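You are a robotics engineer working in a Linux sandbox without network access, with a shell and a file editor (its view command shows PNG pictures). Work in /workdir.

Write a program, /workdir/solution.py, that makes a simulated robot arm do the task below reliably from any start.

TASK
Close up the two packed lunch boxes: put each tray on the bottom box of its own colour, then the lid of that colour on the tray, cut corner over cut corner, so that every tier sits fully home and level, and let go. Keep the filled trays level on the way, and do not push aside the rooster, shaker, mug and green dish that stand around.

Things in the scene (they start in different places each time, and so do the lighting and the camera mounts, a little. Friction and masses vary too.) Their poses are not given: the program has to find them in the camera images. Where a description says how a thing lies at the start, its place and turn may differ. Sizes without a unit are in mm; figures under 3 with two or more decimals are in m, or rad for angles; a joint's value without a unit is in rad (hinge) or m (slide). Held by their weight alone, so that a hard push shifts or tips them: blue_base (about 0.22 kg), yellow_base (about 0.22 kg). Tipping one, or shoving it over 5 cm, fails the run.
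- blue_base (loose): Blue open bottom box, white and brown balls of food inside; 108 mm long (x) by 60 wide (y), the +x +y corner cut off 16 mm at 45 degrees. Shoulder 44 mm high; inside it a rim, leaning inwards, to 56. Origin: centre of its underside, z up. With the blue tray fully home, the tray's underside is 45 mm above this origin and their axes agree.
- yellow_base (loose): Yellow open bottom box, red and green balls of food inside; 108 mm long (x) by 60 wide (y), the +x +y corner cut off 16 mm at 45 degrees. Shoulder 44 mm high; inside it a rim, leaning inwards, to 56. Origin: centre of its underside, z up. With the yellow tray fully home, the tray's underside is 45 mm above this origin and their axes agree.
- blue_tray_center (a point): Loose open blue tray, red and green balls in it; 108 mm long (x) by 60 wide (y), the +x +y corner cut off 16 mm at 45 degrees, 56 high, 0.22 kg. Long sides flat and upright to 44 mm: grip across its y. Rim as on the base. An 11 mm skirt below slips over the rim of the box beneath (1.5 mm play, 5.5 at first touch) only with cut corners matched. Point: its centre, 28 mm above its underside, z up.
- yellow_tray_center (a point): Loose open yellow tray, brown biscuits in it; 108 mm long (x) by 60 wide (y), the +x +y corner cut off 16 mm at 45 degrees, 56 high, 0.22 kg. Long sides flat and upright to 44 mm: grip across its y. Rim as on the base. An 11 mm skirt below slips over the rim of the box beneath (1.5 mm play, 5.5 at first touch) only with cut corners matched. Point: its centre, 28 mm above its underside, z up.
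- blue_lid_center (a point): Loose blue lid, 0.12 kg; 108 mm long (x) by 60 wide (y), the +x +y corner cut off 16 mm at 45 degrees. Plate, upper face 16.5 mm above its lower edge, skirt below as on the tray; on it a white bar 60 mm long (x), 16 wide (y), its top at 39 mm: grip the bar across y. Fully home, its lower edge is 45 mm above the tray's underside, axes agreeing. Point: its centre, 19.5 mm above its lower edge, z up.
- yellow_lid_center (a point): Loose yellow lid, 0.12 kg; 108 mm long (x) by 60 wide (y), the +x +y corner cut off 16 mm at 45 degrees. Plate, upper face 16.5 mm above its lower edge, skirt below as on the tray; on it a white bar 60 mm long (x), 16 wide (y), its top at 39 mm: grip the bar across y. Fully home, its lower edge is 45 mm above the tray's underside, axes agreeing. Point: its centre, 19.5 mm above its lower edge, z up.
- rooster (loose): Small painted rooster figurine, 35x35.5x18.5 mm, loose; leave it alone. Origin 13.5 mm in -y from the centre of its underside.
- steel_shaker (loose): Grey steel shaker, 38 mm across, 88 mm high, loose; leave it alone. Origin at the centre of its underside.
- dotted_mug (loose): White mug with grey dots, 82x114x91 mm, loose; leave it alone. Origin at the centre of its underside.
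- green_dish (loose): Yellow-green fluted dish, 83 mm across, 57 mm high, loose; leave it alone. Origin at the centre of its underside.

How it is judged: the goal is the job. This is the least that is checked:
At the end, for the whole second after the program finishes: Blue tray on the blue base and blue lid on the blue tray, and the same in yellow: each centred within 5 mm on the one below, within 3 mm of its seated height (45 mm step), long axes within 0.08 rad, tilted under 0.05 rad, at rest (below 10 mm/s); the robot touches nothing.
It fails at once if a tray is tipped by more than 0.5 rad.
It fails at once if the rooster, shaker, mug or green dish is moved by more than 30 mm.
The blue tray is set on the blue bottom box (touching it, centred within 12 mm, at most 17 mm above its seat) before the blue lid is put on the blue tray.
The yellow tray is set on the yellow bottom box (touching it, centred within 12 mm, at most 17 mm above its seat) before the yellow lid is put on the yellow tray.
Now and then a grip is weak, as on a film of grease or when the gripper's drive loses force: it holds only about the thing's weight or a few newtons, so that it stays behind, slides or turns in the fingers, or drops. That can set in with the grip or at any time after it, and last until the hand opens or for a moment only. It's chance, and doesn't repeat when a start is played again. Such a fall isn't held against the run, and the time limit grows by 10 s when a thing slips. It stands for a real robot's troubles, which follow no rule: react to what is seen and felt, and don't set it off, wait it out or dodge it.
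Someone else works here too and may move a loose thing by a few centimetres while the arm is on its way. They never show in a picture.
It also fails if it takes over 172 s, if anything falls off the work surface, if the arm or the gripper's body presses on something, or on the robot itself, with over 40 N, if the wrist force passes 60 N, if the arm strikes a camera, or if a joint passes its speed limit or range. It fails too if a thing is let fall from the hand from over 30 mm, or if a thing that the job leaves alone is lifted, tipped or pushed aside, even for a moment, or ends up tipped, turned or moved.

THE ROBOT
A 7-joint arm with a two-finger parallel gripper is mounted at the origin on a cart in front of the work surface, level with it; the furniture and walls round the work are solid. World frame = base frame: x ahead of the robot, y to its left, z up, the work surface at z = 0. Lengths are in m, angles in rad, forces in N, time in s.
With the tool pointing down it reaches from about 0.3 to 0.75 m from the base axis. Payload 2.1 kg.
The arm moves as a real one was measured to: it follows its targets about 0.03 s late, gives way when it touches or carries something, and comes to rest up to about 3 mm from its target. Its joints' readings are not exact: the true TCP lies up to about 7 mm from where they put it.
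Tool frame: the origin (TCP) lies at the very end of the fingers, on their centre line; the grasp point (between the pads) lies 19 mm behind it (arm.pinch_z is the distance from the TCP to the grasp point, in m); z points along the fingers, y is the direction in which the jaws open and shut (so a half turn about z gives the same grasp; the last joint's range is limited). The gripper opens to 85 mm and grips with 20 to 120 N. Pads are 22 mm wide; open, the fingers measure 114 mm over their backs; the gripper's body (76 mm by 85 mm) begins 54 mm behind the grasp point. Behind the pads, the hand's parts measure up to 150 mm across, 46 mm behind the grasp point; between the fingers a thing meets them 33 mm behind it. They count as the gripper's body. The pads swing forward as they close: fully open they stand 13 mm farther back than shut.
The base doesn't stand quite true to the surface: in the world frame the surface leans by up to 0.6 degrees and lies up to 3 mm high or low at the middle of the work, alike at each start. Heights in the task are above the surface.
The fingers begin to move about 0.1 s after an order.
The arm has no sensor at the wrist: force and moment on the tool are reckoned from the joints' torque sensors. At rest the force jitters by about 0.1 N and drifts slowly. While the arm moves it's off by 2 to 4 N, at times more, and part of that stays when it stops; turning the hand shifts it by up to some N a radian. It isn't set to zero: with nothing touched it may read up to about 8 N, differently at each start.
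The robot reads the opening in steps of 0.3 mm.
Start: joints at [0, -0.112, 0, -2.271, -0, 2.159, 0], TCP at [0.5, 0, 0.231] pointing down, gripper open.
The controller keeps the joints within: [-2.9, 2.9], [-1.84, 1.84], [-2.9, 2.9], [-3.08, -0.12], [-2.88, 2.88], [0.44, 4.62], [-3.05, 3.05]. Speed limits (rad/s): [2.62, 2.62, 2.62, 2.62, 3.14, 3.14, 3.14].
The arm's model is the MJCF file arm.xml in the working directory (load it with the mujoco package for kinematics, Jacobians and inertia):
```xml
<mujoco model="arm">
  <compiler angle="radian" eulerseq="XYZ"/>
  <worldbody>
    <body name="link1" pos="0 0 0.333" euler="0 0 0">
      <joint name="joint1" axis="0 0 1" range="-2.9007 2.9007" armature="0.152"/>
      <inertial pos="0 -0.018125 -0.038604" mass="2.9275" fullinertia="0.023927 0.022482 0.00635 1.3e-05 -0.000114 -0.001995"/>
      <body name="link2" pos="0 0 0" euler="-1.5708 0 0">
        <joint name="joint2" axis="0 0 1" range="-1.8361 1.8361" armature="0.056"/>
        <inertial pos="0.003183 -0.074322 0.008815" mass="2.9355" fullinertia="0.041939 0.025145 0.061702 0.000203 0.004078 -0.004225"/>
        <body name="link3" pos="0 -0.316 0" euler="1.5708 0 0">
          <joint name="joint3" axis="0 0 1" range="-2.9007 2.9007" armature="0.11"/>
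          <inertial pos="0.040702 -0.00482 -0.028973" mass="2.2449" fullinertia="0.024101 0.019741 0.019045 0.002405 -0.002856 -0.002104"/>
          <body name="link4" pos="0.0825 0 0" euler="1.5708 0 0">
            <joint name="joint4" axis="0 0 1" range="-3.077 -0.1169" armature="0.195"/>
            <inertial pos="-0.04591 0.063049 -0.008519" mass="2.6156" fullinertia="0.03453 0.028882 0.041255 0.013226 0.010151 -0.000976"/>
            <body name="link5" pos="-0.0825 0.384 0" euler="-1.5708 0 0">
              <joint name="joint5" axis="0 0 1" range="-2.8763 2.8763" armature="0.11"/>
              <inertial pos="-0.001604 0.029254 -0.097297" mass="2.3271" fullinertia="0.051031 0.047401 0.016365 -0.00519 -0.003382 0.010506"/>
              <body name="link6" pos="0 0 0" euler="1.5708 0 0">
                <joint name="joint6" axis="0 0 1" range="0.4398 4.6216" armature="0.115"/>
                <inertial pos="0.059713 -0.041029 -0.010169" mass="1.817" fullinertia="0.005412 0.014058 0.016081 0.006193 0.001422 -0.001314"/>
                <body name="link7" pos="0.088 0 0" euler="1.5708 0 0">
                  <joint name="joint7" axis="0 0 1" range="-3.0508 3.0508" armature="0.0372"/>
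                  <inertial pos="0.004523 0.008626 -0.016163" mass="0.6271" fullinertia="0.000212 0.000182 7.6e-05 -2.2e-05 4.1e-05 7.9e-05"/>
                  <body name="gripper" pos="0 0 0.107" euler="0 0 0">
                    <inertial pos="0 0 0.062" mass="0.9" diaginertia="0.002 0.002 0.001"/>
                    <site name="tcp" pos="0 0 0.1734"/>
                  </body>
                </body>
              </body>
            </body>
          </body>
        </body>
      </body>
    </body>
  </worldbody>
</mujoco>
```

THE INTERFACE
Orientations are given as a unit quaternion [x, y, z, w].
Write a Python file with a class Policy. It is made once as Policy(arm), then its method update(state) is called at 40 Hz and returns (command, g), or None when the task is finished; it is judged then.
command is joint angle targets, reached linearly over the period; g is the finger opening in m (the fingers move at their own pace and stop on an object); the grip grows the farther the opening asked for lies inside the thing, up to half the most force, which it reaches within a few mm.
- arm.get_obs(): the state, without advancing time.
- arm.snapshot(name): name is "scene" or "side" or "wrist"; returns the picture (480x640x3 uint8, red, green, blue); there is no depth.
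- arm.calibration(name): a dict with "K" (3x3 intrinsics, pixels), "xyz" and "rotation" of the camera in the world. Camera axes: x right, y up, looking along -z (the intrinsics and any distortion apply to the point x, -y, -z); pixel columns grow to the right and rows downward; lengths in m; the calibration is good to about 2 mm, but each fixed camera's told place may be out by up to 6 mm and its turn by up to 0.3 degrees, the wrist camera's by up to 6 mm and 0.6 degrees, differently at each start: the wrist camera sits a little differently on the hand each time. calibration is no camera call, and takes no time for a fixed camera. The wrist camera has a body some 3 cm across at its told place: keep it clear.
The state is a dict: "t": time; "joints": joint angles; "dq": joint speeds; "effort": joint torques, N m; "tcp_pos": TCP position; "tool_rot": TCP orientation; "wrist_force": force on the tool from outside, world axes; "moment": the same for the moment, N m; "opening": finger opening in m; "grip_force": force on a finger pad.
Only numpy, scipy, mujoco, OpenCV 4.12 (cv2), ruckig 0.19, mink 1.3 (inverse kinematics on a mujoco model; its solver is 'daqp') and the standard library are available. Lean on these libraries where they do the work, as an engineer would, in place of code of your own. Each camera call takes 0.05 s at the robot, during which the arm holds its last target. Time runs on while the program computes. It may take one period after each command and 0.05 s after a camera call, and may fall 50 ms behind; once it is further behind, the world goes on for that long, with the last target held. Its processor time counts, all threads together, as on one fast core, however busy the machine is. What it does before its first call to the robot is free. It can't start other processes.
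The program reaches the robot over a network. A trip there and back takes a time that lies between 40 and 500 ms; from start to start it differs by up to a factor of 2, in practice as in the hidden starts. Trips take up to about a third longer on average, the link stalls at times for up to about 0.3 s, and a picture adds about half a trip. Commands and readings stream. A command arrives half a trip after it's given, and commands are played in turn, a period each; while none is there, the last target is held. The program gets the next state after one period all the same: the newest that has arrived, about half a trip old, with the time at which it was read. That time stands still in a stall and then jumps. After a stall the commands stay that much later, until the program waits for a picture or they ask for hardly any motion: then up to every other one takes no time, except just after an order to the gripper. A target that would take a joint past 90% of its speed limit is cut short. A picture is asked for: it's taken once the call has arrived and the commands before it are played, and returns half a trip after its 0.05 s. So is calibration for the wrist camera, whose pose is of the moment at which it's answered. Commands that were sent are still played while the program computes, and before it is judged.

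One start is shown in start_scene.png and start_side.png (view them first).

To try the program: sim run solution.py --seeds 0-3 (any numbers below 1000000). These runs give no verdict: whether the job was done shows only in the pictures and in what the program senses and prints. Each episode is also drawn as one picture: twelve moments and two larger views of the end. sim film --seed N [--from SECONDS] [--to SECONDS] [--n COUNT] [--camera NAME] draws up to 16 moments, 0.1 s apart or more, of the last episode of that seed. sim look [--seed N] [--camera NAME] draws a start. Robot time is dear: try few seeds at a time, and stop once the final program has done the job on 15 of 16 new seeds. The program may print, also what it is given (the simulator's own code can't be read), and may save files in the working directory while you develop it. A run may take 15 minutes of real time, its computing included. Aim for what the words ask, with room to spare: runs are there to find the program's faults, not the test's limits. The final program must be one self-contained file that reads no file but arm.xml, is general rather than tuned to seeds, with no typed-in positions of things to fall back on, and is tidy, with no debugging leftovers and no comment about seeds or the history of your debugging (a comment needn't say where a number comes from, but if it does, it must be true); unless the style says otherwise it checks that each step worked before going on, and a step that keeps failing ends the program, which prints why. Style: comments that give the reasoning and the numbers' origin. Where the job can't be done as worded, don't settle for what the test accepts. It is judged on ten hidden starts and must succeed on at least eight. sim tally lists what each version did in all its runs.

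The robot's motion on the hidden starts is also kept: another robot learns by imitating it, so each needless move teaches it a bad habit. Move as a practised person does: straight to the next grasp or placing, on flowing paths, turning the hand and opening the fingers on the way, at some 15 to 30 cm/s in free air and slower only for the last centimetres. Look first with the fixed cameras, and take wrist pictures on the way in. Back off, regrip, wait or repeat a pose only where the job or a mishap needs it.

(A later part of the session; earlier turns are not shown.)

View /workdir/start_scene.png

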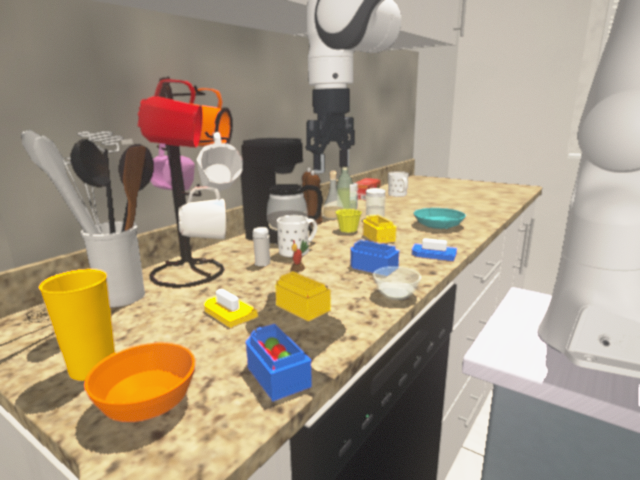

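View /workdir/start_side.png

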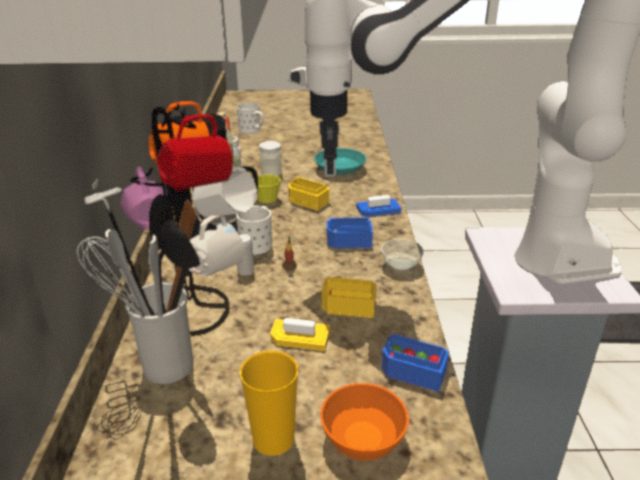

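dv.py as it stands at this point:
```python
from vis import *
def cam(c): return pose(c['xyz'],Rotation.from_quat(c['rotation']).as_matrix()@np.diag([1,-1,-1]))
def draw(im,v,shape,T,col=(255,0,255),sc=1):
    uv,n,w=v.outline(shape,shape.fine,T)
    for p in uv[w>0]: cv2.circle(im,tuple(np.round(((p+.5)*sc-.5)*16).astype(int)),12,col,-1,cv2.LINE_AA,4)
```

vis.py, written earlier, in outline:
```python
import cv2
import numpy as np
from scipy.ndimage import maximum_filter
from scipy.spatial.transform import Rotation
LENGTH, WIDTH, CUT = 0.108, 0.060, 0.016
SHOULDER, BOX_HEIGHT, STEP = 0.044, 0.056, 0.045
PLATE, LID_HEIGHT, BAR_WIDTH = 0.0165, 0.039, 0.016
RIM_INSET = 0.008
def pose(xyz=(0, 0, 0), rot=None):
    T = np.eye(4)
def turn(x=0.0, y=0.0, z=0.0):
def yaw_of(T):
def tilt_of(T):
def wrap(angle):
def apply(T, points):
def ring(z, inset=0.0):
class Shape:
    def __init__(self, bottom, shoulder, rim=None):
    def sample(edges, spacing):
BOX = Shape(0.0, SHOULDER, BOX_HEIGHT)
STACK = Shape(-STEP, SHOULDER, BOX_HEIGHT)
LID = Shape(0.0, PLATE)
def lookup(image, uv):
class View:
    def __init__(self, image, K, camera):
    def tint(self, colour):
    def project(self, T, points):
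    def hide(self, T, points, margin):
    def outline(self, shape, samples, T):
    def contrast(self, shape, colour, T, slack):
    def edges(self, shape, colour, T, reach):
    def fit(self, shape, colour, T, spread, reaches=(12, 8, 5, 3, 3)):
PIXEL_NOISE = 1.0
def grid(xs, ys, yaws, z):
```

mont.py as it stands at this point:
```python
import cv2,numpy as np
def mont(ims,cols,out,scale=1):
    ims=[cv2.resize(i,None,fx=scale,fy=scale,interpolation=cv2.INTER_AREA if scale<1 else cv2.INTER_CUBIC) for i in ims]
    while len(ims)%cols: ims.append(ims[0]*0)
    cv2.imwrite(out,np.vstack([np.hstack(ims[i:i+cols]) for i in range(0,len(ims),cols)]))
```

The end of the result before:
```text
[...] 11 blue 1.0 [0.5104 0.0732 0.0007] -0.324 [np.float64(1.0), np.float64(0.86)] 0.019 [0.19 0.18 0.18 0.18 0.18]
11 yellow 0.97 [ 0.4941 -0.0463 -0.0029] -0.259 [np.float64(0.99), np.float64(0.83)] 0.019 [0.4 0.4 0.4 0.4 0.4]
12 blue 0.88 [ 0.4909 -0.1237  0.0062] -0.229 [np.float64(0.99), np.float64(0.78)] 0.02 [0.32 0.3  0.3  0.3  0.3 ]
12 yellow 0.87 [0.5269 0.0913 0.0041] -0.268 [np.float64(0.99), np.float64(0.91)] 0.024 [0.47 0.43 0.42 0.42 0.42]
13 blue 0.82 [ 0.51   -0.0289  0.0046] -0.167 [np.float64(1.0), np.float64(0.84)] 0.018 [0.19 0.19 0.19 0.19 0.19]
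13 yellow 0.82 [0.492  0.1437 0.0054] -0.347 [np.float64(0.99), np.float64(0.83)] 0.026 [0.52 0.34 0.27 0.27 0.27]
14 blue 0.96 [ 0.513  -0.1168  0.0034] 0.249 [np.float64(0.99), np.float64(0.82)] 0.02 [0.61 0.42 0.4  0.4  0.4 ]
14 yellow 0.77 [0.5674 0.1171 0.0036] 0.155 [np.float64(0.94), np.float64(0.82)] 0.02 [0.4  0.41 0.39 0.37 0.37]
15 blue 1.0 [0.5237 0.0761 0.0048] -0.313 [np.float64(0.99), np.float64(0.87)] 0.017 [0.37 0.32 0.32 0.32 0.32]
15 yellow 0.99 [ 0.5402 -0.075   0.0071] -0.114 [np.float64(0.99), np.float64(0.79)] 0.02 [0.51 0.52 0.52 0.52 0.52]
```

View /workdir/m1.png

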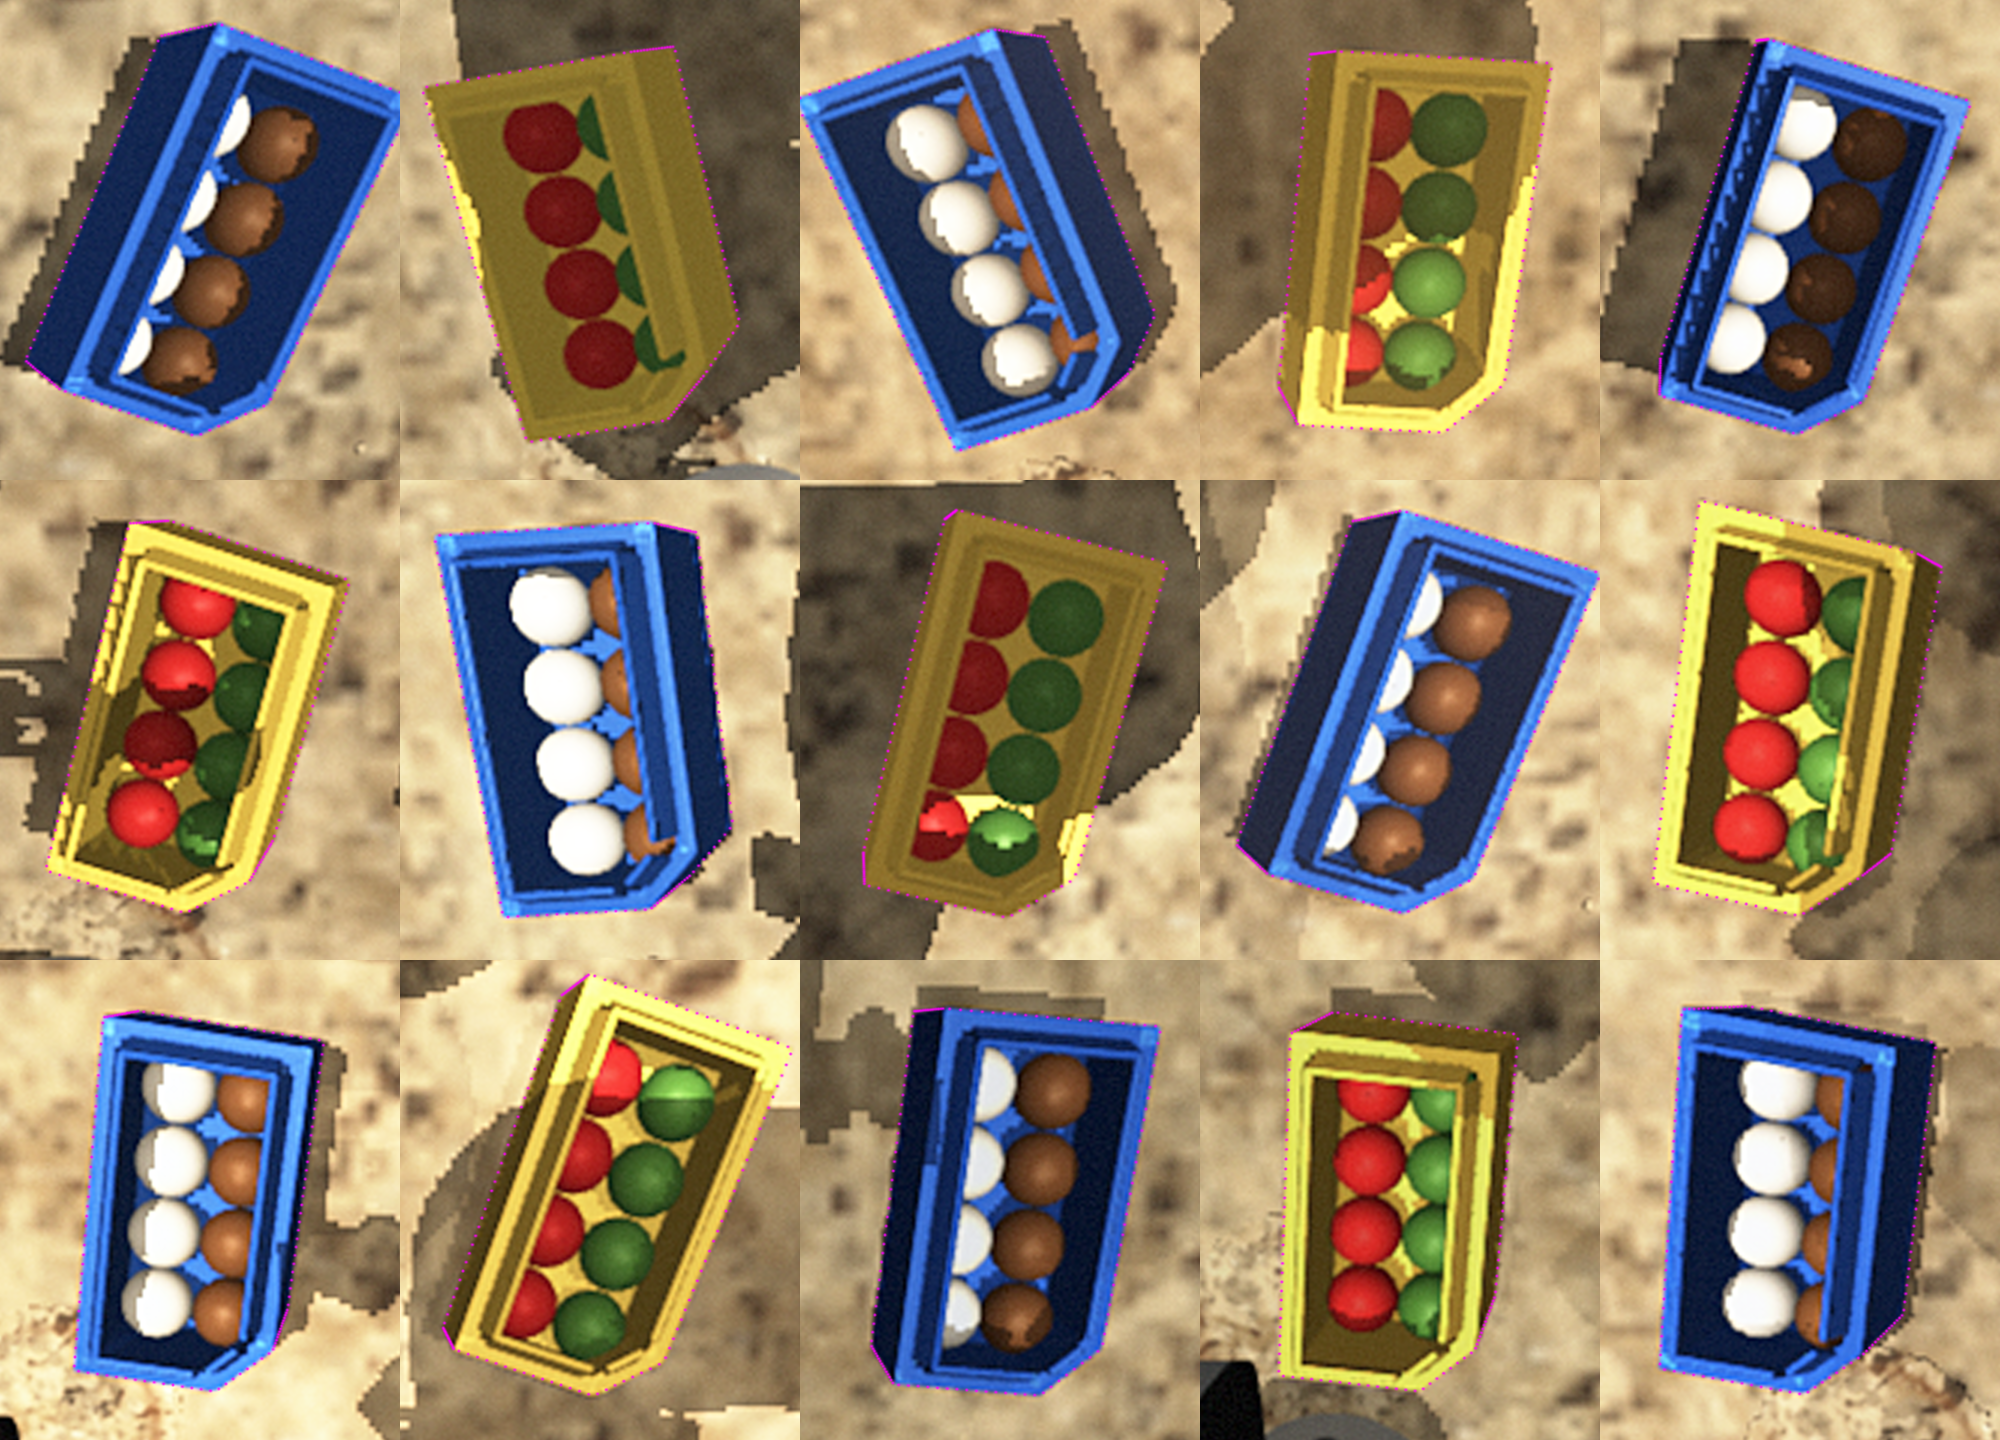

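```bash
cd /workdir; cat > t5.py <<'E'
from dv import *
import vis,pickle,glob,time
from mont import mont
from scipy.optimize import least_squares
np.set_printoptions(precision=4,suppress=True,linewidth=200)
d=pickle.load(open(sorted(glob.glob('data/p*'))[1],'rb')); c=d['wrist'][1]; o=d['obs']
tool=pose(o['tcp_pos'],Rotation.from_quat(o['tool_rot']).as_matrix()); mount=np.linalg.inv(tool)@cam(c); print(mount)
allr=[];crops=[];res=[]
for s in range(48):
    im=cv2.imread(f'looks/wrist_{s}.png'); v=View(im[...,::-1],c['K'],mount)
    dark=cv2.morphologyEx((cv2.GaussianBlur(im,(3,3),0).max(2)<48).astype(np.uint8),cv2.MORPH_OPEN,np.ones((3,3)))
    n,l=cv2.connectedComponents(dark); hand=l==l[470,320]
    row=[]
    for side in (1,-1):
        u,w=np.round(v.project(np.eye(4),np.array([[-.011,side*.0428,-.013]]))[0]).astype(int)
        win=hand[w-35:w+65,u-35:u+36]
        top=np.argmax(win.sum(1)>=3)
        band=win[top+12:top+30]
        col=np.median([np.flatnonzero(r)[-1 if side>0 else 0] for r in band])+side*.5
        row+=[u-35+col,w-35+top-.5]
        if s<12:
            cr=cv2.resize(np.clip(im[w-35:w+65,u-35:u+36]*2.,0,255).astype(np.uint8),None,fx=4,fy=4,interpolation=cv2.INTER_NEAREST); cv2.line(cr,(0,top*4),(300,top*4),(0,0,255));cv2.line(cr,(int(col*4+2),0),(int(col*4+2),400),(0,0,255)); crops.append(cr)
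    def r(x):
        v.camera=pose(x[:3])@mount@pose(rot=turn(z=x[3])); P=v.project(np.eye(4),np.array([[0,.0428,-.013],[-.011,.0428,-.013],[0,-.0428,-.013],[-.011,-.0428,-.013]]))
        return np.array([P[0,0],P[1,1],P[2,0],P[3,1]])-row
    x=least_squares(r,np.zeros(4)).x; res.append(x); print(s,row,x*1000)
print(np.mean(res,0)*1000,np.std(res,0)*1000)
mont(crops,8,'m1.png')
E
python t5.py
```

View /workdir/m1.png

```text
[[-0.0008  0.9628  0.2701 -0.068 ]
 [-1.     -0.001   0.0006 -0.0073]
 [ 0.0008 -0.2701  0.9628 -0.1427]
 [ 0.      0.      0.      1.    ]]
0 [np.float64(193.5), np.float64(312.5), np.float64(421.5), np.float64(311.5)] [-5.6334  0.8684  2.9645  5.3955]
1 [np.float64(178.0), np.float64(309.5), np.float64(405.5), np.float64(326.5)] [ -8.4714  -2.0128   3.833  -71.9161]
2 [np.float64(193.5), np.float64(310.5), np.float64(417.5), np.float64(312.5)] [-6.6779  0.4744  0.6297 -7.6438]
3 [np.float64(186.5), np.float64(304.5), np.float64(418.5), np.float64(303.5)] [-1.7407 -0.8509  4.4167  5.3071]
4 [np.float64(192.5), np.float64(294.5), np.float64(414.5), np.float64(293.5)] [-0.809  -0.8184 -2.371   5.4853]
5 [np.float64(193.5), np.float64(287.5), np.float64(419.5), np.float64(288.5)] [ 2.3174  0.7157 -0.5699 -3.2697]
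6 [np.float64(190.5), np.float64(307.5), np.float64(424.5), np.float64(306.5)] [-2.27    1.0435  5.8011  5.2751]
7 [np.float64(184.5), np.float64(304.5), np.float64(413.0), np.float64(303.5)] [-2.6533 -2.3816  2.4553  5.3731]
8 [np.float64(183.5), np.float64(305.5), np.float64(411.5), np.float64(307.5)] [-3.7898 -2.429   2.4557 -7.4951]
9 [np.float64(194.5), np.float64(303.5), np.float64(424.5), np.float64(304.5)] [-2.3187  1.9683  3.3154 -3.1672]
10 [np.float64(182.5), np.float64(307.5), np.float64(404.5), np.float64(305.5)] [-5.2833 -4.8511 -1.1066  9.9175]
11 [np.float64(196.5), np.float64(310.5), np.float64(419.0), np.float64(311.5)] [-6.9052  1.1309 -0.3233 -3.3026]
12 [np.float64(184.5), np.float64(300.5), np.float64(418.5), np.float64(301.5)] [-0.2584 -0.8733  5.2393 -3.0976]
13 [np.float64(194.5), np.float64(305.5), np.float64(426.5), np.float64(306.5)] [-2.4899  2.385   4.6228 -3.1265]
14 [np.float64(192.5), np.float64(309.5), np.float64(420.5), np.float64(309.5)] [-4.775   0.6508  2.7227  1.0975]
15 [np.float64(170.5), np.float64(304.5), np.float64(404.5), np.float64(303.5)] [-1.2028 -6.2672  5.5109  5.2701]
numpy/_core/fromnumeric.py:3860: RuntimeWarning: Mean of empty slice.
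  return _methods._mean(a, axis=axis, dtype=dtype,
numpy/_core/_methods.py:144: RuntimeWarning: invalid value encountered in scalar divide
  ret = ret.dtype.type(ret / rcount)
Traceback (most recent call last):
  File "/workdir/t5.py", line 26, in <module>
    x=least_squares(r,np.zeros(4)).x; res.append(x); print(s,row,x*1000)
      ~~~~~~~~~~~~~^^^^^^^^^^^^^^^
ValueError: Residuals are not finite in the initial point.
```

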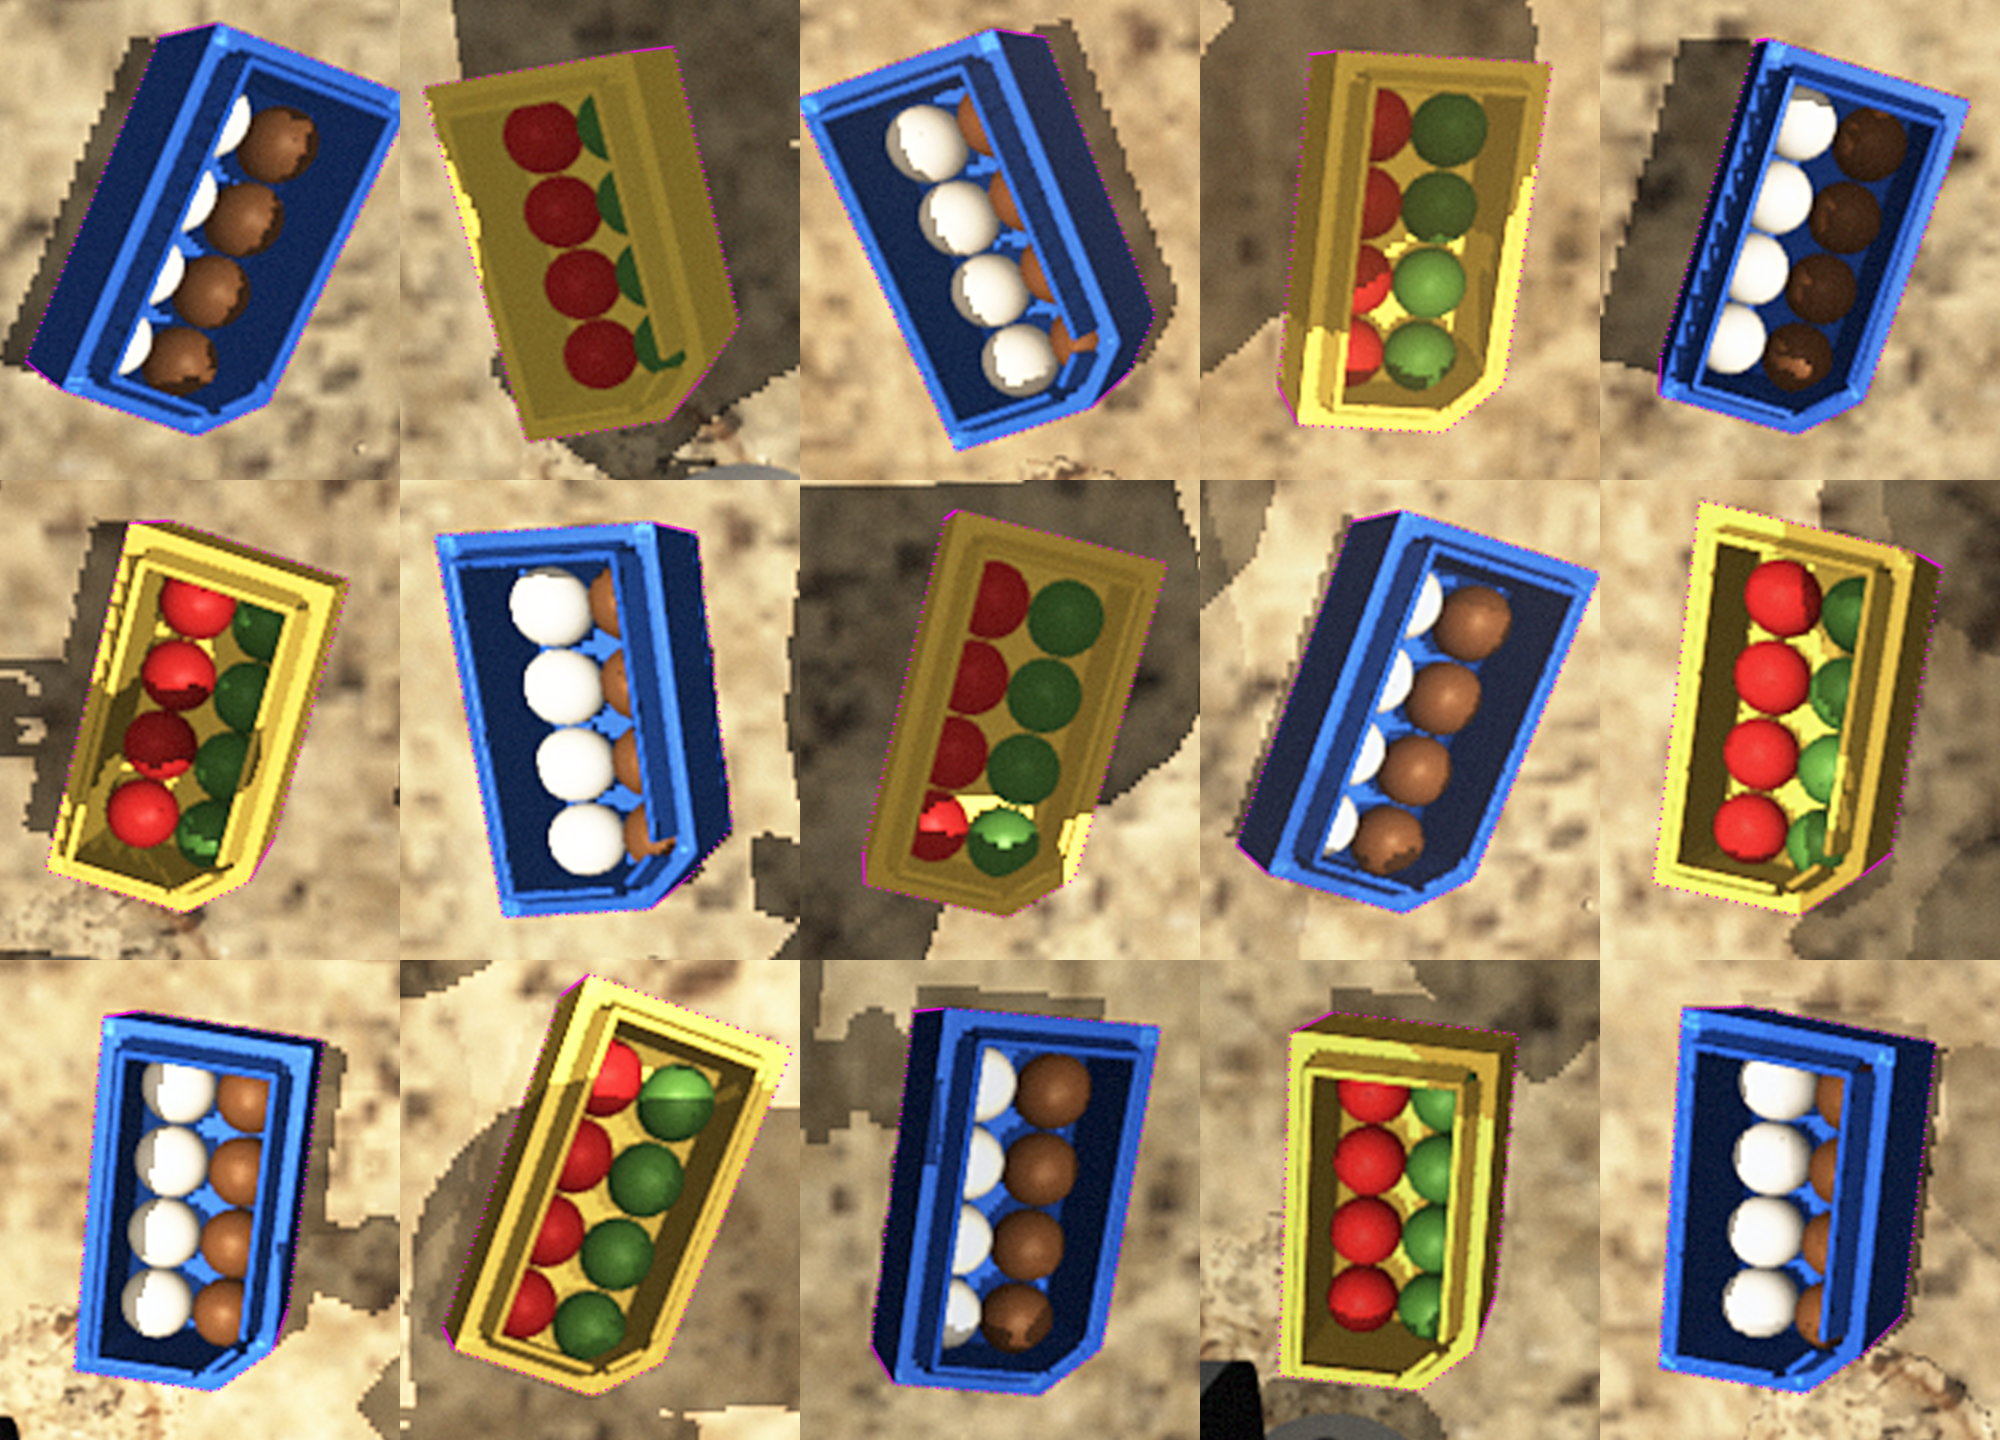

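```bash
cd /workdir; python - <<'E'
s=open('t5.py').read()
s=s.replace("""        win=hand[w-35:w+65,u-35:u+36]
""","""        win=cv2.GaussianBlur(im[w-35:w+65,u-35:u+36],(3,3),0).max(2)
        dark=cv2.morphologyEx((win<np.percentile(win,5)+22).astype(np.uint8),cv2.MORPH_OPEN,np.ones((5,5)))
        n,l,st,_=cv2.connectedComponentsWithStats(dark); win=l==1+st[1:,4].argmax()
""").replace("if s<12","if s in (0,1,2,8,13,16,24,33,42,14,26,28)").replace("print(s,row,x*1000)","print(s,np.array(row),x*1000)")
open('t5.py','w').write(s)
E
python t5.py
```

View /workdir/m1.png

```text
[[-0.0008  0.9628  0.2701 -0.068 ]
 [-1.     -0.001   0.0006 -0.0073]
 [ 0.0008 -0.2701  0.9628 -0.1427]
 [ 0.      0.      0.      1.    ]]
0 [192.5 312.5 421.5 311.5] [-5.3532  0.71    3.5299  5.3763]
1 [177.5 309.5 406.5 308.5] [-4.2702 -4.8914  3.2331  5.3715]
2 [193.  310.5 417.5 312.5] [-6.5337  0.3937  0.9235 -7.624 ]
3 [186.5 304.5 419.  303.5] [-1.612  -0.7412  4.692   5.2978]
4 [192.5 295.5 414.5 293.5] [-0.9544 -0.9549 -2.3256  9.8985]
5 [193.5 288.5 419.5 288.5] [ 2.1656  0.594  -0.5286  1.064 ]
6 [190.5 308.5 424.5 307.5] [-2.6146  1.0419  5.8977  5.2767]
7 [184.  304.5 413.5 303.5] [-2.3879 -2.3391  3.0218  5.354 ]
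8 [182.5 305.5 412.5 308.5] [ -3.46    -2.1966   3.6514 -11.6734]
9 [194.5 303.5 424.5 303.5] [-2.1222  1.8254  3.2591  1.0879]
10 [182.5 307.5 404.5 306.5] [-5.5182 -4.6967 -1.0453  5.506 ]
11 [196.5 310.5 419.5 311.5] [-6.7585  1.2403 -0.0259 -3.2925]
12 [184.  301.5 418.5 301.5] [-0.2733 -1.0813  5.5488  1.0847]
13 [194.5 305.5 426.5 305.5] [-2.2968  2.2411  4.5675  1.0911]
14 [192.5 310.5 420.5 309.5] [-4.9239  0.4964  2.7659  5.3923]
15 [170.5 304.5 404.5 303.5] [-1.2028 -6.2672  5.5109  5.2701]
16 [184.5 312.5 415.5 313.5] [-5.2114 -1.5163  4.7638 -3.134 ]
17 [181.5 296.5 417.5 298.5] [ 1.3983 -1.4077  5.9964 -7.2122]
18 [188.5 315.5 421.5 316.5] [-5.6974  0.3991  6.1467 -3.0921]
19 [171.5 310.5 408.5 306.5] [-1.8256 -5.6222  7.5211 17.6039]
20 [187.5 304.5 418.5 303.5] [-2.0013 -0.7013  3.8624  5.3258]
21 [188.  298.5 418.5 299.5] [-0.4455 -0.3486  3.11   -3.1657]
22 [193.5 305.5 417.5 304.5] [-4.2496 -0.0001 -0.0551  5.4626]
23 [185.5 310.5 421.5 311.5] [-3.1759 -0.0659  7.2739 -3.0455]
24 [177.5 288.5 404.5 287.5] [ 2.6453 -5.3414  0.0008  5.3764]
25 [179.5 309.5 406.5 309.5] [-5.0504 -4.4687  2.1568  1.0975]
26 [185.5 315.5 413.5 315.5] [-6.897  -1.9777  3.3211  1.107 ]
27 [200.5 298.5 424.5 299.5] [-2.137   2.9677 -0.6513 -3.2917]
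28 [183.5 292.5 409.5 293.5] [ 0.518  -3.0639 -0.0605 -3.2616]
29 [188.5 314.5 419.5 312.5] [-5.2873 -0.5022  4.7876  9.5778]
30 [192.5 308.5 415.  307.5] [-5.7565 -0.7283 -0.6432  5.4975]
31 [199.5 293.5 429.5 295.5] [ 1.0085  3.9435  2.3838 -7.4382]
32 [184.5 302.5 416.5 304.5] [-1.6662 -1.1676  4.4001 -7.3487]
33 [188.5 286.5 417.5 288.5] [ 3.1913 -0.3898  1.1389 -7.4872]
34 [182.5 311.5 410.5 312.5] [-5.6994 -2.9457  2.9878 -3.1925]
35 [196.5 307.5 416.5 305.5] [-5.9066  0.0939 -2.3143  9.9995]
36 [196.5 298.5 421.5 297.5] [-1.467   1.3761 -0.1704  5.4317]
37 [189.5 300.5 410.5 302.5] [-3.9253 -1.7772 -2.1763 -7.7809]
38 [190.5 310.5 420.5 311.5] [-4.7793  0.4899  4.0074 -3.156 ]
39 [195.5 296.5 424.5 296.5] [0.0802 1.9891 2.003  1.0767]
40 [183.  300.5 403.5 299.5] [-3.3885 -4.8635 -2.6725  5.5254]
41 [184.5 298.5 420.5 299.5] [ 0.9225 -0.4452  6.1249 -3.0646]
42 [182.5 304.5 410.5 303.5] [-2.783  -3.2476  2.1702  5.3827]
43 [186.5 292.5 418.5 293.5] [ 2.0193 -0.5853  3.3618 -3.1472]
44 [175.5 307.5 408.5 308.5] [-2.945  -4.3877  5.3807 -3.1047]
45 [190.5 306.5 414.5 307.5] [-5.034  -0.8411  0.166  -3.2788]
46 [186.5 293.5 416.5 291.5] [ 1.8096 -1.4003  2.1657  9.5819]
47 [190.5 292.5 412.5 292.5] [-0.2976 -1.4544 -2.5151  1.0704]
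[-2.5031 -1.0962  2.4302  1.0083] [2.7377 2.303  2.7489 5.9355]
```

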